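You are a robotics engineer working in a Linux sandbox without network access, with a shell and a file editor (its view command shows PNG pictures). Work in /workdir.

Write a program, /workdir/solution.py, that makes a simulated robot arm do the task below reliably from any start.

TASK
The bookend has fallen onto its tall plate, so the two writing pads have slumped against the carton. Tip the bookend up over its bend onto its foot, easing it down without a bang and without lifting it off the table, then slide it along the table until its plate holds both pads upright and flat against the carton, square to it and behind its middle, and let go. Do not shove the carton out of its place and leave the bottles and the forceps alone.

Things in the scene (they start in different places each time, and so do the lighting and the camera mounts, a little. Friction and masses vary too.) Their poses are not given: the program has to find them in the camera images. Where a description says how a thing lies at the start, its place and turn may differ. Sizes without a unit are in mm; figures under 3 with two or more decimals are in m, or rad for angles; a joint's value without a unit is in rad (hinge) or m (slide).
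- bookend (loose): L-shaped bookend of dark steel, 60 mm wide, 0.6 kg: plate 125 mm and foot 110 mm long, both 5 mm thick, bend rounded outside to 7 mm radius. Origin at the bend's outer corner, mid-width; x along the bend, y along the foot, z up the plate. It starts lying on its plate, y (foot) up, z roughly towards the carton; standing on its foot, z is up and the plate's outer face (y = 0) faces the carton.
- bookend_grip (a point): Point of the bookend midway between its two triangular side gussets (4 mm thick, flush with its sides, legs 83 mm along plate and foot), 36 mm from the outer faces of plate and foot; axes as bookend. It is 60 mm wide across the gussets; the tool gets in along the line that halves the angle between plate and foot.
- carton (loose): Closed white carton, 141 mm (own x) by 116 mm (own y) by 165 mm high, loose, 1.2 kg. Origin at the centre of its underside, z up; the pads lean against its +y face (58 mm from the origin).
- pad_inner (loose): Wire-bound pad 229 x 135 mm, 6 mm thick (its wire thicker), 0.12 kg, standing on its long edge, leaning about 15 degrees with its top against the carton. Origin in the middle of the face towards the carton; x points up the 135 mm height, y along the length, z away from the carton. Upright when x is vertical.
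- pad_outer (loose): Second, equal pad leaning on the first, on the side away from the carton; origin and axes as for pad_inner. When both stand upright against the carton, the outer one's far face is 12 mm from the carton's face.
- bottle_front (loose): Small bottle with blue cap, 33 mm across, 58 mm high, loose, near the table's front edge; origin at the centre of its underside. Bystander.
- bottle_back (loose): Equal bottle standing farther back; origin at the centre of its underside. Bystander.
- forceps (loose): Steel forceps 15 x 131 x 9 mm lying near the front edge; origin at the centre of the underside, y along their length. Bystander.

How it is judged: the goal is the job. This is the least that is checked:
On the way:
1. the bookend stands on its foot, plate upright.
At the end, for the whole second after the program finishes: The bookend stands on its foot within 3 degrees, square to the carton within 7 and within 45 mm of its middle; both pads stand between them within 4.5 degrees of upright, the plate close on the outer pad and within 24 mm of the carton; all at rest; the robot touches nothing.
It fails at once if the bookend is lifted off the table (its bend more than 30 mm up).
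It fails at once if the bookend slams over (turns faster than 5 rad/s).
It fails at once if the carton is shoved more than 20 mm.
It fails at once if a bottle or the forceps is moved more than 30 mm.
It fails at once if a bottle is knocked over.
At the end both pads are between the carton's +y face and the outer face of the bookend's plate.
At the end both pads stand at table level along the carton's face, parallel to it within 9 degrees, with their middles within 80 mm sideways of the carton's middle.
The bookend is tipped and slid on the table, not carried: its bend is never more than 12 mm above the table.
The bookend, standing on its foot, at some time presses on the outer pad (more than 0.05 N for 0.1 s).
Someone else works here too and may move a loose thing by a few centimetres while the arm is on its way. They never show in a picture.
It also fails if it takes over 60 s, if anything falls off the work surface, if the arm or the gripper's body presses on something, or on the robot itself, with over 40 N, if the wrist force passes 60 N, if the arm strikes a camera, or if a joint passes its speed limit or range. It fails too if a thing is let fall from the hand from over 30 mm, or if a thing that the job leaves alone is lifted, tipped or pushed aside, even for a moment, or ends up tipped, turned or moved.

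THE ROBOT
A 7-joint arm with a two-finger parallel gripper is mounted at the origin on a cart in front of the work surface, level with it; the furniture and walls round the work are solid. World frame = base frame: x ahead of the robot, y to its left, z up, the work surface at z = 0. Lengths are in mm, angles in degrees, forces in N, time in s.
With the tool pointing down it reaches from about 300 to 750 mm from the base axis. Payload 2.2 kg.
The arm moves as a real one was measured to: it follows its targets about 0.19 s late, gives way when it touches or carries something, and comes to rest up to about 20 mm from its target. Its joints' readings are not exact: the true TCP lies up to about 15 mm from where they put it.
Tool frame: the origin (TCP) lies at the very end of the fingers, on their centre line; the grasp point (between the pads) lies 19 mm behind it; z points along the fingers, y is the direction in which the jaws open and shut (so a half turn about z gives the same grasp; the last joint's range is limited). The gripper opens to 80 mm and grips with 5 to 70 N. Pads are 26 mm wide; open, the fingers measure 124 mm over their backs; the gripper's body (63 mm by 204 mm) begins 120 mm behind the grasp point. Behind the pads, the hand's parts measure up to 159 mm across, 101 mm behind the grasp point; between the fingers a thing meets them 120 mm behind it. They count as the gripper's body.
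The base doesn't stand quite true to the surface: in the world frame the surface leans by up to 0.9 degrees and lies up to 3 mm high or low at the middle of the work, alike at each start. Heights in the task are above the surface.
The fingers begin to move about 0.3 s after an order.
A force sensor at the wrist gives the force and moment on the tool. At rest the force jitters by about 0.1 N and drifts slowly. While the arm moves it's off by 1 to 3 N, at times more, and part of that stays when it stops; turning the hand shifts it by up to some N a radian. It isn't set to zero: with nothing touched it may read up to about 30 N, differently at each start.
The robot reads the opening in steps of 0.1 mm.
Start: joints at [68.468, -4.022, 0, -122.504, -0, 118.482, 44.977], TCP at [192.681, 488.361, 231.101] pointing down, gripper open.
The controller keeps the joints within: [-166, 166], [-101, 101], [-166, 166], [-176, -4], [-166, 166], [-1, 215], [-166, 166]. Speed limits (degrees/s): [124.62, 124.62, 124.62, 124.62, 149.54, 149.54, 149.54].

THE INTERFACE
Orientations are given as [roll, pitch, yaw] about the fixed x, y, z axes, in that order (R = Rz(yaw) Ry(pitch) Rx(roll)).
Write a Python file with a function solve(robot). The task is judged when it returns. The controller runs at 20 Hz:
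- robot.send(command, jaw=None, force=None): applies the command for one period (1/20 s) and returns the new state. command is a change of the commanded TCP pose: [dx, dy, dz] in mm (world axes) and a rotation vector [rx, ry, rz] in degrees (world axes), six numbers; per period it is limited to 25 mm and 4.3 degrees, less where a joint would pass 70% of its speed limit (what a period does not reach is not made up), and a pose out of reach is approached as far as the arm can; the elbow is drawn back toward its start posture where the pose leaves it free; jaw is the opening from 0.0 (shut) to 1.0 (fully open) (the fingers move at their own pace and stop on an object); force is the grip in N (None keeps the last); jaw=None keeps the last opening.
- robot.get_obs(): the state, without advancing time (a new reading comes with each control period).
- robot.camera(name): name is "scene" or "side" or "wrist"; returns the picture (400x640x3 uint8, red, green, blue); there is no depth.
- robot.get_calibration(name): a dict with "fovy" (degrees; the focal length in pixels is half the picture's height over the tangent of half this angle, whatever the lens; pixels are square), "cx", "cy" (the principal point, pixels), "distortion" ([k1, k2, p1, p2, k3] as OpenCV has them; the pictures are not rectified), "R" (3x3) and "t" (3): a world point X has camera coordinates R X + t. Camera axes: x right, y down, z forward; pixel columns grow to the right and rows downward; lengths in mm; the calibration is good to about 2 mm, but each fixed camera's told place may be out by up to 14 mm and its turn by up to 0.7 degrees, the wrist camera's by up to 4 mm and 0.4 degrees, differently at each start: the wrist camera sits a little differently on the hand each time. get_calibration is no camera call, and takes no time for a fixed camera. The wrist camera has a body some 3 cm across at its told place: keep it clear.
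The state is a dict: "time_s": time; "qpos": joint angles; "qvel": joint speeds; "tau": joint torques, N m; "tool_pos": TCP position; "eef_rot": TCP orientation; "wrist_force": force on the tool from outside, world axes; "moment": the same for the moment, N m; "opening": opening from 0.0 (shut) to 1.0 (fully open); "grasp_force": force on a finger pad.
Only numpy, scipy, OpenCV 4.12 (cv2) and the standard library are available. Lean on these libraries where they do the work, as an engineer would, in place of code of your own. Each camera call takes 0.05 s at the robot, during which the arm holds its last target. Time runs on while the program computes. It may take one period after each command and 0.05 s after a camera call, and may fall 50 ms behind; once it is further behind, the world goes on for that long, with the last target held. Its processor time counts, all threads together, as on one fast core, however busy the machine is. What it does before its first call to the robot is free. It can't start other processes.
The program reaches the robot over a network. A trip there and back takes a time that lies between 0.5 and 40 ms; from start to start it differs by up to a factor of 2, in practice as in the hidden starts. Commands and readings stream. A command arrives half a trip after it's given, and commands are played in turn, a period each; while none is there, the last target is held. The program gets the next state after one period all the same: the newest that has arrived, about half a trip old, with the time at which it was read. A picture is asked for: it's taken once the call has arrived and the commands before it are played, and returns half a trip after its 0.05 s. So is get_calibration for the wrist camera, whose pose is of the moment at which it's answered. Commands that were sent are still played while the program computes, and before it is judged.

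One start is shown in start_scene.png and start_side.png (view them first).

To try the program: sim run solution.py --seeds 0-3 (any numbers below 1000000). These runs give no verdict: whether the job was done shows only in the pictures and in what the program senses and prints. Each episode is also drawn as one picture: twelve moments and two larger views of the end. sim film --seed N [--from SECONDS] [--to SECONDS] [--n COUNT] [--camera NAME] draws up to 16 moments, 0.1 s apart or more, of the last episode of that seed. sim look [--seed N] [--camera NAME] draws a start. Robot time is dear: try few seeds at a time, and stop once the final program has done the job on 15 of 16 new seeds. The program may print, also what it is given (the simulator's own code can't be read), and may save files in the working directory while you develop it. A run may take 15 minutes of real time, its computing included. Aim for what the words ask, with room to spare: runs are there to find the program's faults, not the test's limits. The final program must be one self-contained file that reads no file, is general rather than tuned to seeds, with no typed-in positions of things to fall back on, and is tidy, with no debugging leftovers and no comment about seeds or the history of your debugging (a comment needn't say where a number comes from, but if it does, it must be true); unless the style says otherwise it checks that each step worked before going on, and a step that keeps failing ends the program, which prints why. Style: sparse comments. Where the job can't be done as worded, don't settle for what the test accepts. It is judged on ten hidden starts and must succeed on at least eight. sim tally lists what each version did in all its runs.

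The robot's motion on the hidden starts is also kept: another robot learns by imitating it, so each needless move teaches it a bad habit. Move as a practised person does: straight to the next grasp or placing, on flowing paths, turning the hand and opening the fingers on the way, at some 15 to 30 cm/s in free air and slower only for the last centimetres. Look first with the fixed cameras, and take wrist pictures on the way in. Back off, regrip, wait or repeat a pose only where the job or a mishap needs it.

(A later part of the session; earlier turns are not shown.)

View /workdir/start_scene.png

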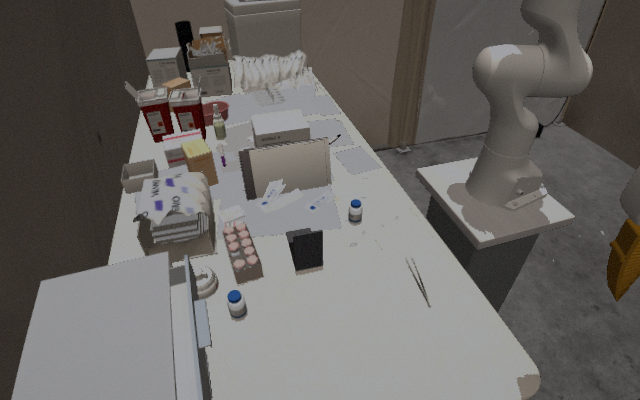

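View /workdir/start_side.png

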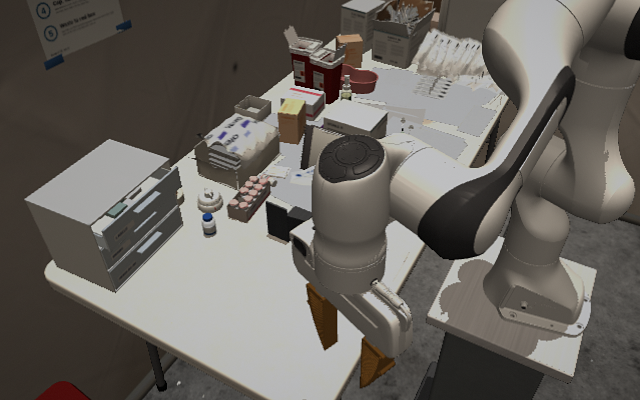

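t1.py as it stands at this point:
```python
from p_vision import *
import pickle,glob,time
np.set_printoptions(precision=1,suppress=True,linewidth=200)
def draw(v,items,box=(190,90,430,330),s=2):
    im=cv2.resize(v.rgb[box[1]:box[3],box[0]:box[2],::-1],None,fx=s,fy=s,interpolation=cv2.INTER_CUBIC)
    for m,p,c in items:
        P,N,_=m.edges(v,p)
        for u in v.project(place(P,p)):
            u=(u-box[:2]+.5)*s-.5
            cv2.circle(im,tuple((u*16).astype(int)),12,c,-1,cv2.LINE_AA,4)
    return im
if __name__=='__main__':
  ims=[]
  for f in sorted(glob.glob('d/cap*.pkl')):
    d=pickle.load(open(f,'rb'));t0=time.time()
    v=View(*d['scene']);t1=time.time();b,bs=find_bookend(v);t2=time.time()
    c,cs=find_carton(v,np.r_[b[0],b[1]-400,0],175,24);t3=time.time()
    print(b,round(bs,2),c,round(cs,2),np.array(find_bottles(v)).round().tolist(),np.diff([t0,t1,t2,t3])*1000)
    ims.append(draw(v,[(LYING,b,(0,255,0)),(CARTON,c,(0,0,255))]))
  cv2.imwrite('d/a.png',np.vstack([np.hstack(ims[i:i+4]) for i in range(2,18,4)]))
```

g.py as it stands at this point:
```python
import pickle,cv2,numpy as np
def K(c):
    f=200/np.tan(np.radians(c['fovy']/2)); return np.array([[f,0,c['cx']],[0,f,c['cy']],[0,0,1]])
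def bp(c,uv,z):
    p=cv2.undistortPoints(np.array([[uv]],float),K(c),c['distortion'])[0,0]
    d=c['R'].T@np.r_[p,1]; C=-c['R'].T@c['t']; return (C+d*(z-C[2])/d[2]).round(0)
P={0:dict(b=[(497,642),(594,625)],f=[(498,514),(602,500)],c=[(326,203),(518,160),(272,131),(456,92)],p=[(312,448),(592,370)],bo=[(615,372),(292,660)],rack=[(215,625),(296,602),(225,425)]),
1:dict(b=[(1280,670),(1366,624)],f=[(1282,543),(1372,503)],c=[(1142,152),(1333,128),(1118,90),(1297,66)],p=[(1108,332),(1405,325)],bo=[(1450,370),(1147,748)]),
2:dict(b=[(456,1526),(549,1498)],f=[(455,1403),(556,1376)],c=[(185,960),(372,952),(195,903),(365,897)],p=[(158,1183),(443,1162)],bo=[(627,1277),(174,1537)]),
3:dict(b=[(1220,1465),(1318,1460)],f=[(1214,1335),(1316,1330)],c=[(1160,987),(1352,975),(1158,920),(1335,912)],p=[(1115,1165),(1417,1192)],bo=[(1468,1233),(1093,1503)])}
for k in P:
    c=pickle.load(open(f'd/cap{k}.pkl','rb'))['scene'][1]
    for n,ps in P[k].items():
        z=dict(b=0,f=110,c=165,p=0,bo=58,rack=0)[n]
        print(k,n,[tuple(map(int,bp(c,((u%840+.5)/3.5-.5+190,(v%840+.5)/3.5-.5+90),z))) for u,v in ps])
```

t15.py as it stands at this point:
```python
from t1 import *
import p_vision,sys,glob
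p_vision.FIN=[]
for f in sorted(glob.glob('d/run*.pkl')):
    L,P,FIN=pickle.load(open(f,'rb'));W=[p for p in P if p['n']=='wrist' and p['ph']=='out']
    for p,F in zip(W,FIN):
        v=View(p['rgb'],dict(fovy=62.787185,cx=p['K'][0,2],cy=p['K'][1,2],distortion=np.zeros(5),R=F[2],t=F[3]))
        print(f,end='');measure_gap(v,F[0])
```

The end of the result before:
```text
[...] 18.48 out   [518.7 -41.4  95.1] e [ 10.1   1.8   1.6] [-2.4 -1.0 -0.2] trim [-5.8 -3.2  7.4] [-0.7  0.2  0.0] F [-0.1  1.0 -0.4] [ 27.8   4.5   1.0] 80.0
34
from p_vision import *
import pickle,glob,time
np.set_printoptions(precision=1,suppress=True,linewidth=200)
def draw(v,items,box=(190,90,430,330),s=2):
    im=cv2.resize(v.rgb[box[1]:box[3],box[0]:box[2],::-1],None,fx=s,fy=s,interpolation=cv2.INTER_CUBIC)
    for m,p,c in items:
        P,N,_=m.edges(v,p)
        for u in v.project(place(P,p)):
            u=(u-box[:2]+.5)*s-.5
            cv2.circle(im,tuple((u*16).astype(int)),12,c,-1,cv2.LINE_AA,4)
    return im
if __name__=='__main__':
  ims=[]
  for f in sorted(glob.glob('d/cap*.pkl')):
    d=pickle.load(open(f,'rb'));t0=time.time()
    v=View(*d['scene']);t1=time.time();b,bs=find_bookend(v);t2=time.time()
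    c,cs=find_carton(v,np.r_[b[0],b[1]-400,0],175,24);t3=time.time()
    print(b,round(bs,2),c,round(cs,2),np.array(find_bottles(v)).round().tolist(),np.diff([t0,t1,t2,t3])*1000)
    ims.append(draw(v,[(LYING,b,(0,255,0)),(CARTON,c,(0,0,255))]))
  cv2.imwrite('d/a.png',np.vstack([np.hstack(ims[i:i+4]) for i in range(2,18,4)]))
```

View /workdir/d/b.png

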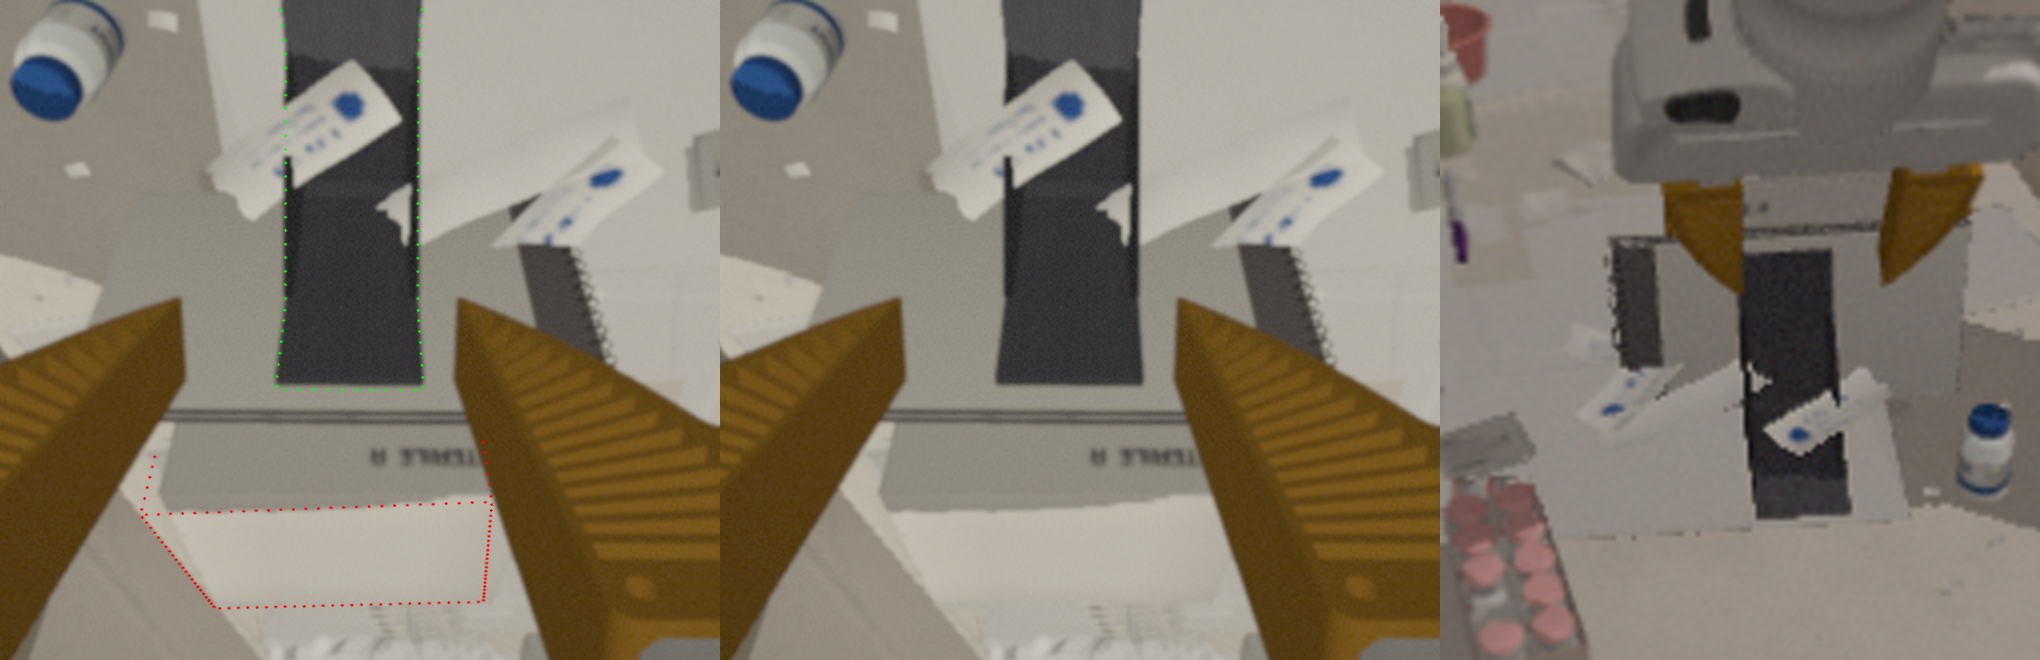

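```bash
cd /workdir && sim tally; cat > g.py <<'E'
from t1 import *
import os
rows=[]
for f in sorted(glob.glob('d/run*.pkl'),key=os.path.getmtime):
    d=pickle.load(open(f,'rb'))
    if len(d)<3 or not d[2]: continue
    L,P,FIN=d
    W=[p for p in P if p['n']=='wrist' and p['ph']=='out']
    if len(W)!=len(FIN): print(f,len(W),len(FIN)); continue
    for w,F in zip(W,FIN):
        v=View(w['rgb'],dict(fovy=62.787185,cx=w['K'][0,2],cy=w['K'][1,2],distortion=np.zeros(5),R=F[2],t=F[3]))
        ys=np.arange(25,-50,-.25);xs=span(50,.5)
        im=sample(v.rgb,v.project(place(grid(xs,ys,[135]),F[0])).reshape(len(ys),-1,2))[...,::-1].copy()
        g=(F[0][:2]-F[1][:2])@away(F[1])[:2]-58
        for y in range(20,-50,-10): cv2.line(im,(0,(25-y)*4),(15 if y else 40,(25-y)*4),(0,0,255))
        cv2.putText(im,f'{f[5:-4]} {g:.0f}',(20,290),0,.6,(0,0,255),2);rows.append(im)
while len(rows)%8: rows.append(rows[0]*0)
cv2.imwrite('d/a.png',np.vstack([np.hstack(rows[i:i+8]) for i in range(0,len(rows),8)]))
L,P,FIN=pickle.load(open('d/run49306.pkl','rb'))
for p in P:
    if p['n']=='scene':
        v=View(p['rgb'],dict(fovy=np.degrees(2*np.arctan(200/p['K'][0,0])),cx=p['K'][0,2],cy=p['K'][1,2],distortion=np.zeros(5),R=p['R'],t=p['t']))
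        print(p['t0'],find_bottles(v))
E
python3 g.py
```

View /workdir/d/a.png

```text
version 1, cap.py: 4 runs, on seeds 0-3; peak wrist force 0 N, highest fall 0 mm, largest shift of a thing to be left alone 0 mm
version 2, ex1.py: 2 runs, on seeds 1,3; peak wrist force 3 N, highest fall 0 mm, largest shift of a thing to be left alone 0 mm
version 3, cap.py: 14 runs, on seeds 4-15,110,112; peak wrist force 0 N, highest fall 0 mm, largest shift of a thing to be left alone 0 mm
version 4, dev.py: 1 runs, on seeds 3; peak wrist force 8 N, highest fall 0 mm, largest shift of a thing to be left alone 13 mm
version 5, dev.py: 3 runs, on seeds 0-2; peak wrist force 10 N, highest fall 0 mm, largest shift of a thing to be left alone 0 mm
version 6, dev.py: 4 runs, on seeds 0,2,4-5; peak wrist force 8 N, highest fall 0 mm, largest shift of a thing to be left alone 0 mm
version 7, inj.py: 1 runs, on seeds 3; peak wrist force 6 N, highest fall 0 mm, largest shift of a thing to be left alone 0 mm
version 8, dev.py: 4 runs, on seeds 1,6-8; peak wrist force 7 N, highest fall 0 mm, largest shift of a thing to be left alone 0 mm
version 9, solution.py: 16 runs, on seeds 100-115; peak wrist force 8 N, highest fall 0 mm, largest shift of a thing to be left alone 74 mm
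version 10, dev.py: 2 runs, on seeds 102,107; peak wrist force 6 N, highest fall 0 mm, largest shift of a thing to be left alone 81 mm
version 11, dev.py: 5 runs, on seeds 102,107,110,112,205; peak wrist force 8 N, highest fall 0 mm, largest shift of a thing to be left alone 4 mm
version 12, solution.py as it stands: 8 runs, on seeds 200-207; peak wrist force 7 N, highest fall 0 mm, largest shift of a thing to be left alone 3 mm
0.0 [array([389.7, -11. ]), array([652.2, 190.1])]
4.7417 [array([390.1, -10.7]), array([652.1, 189.4])]
8.0583 [array([390.1, -10.7]), array([652.3, 189.5])]
13.5583 [array([390. , -10.8]), array([652.1, 189.4])]
19.0917 [array([390. , -10.5]), array([652.1, 189.4])]
24.625 [array([390. , -10.5]), array([652.2, 189.6])]
```

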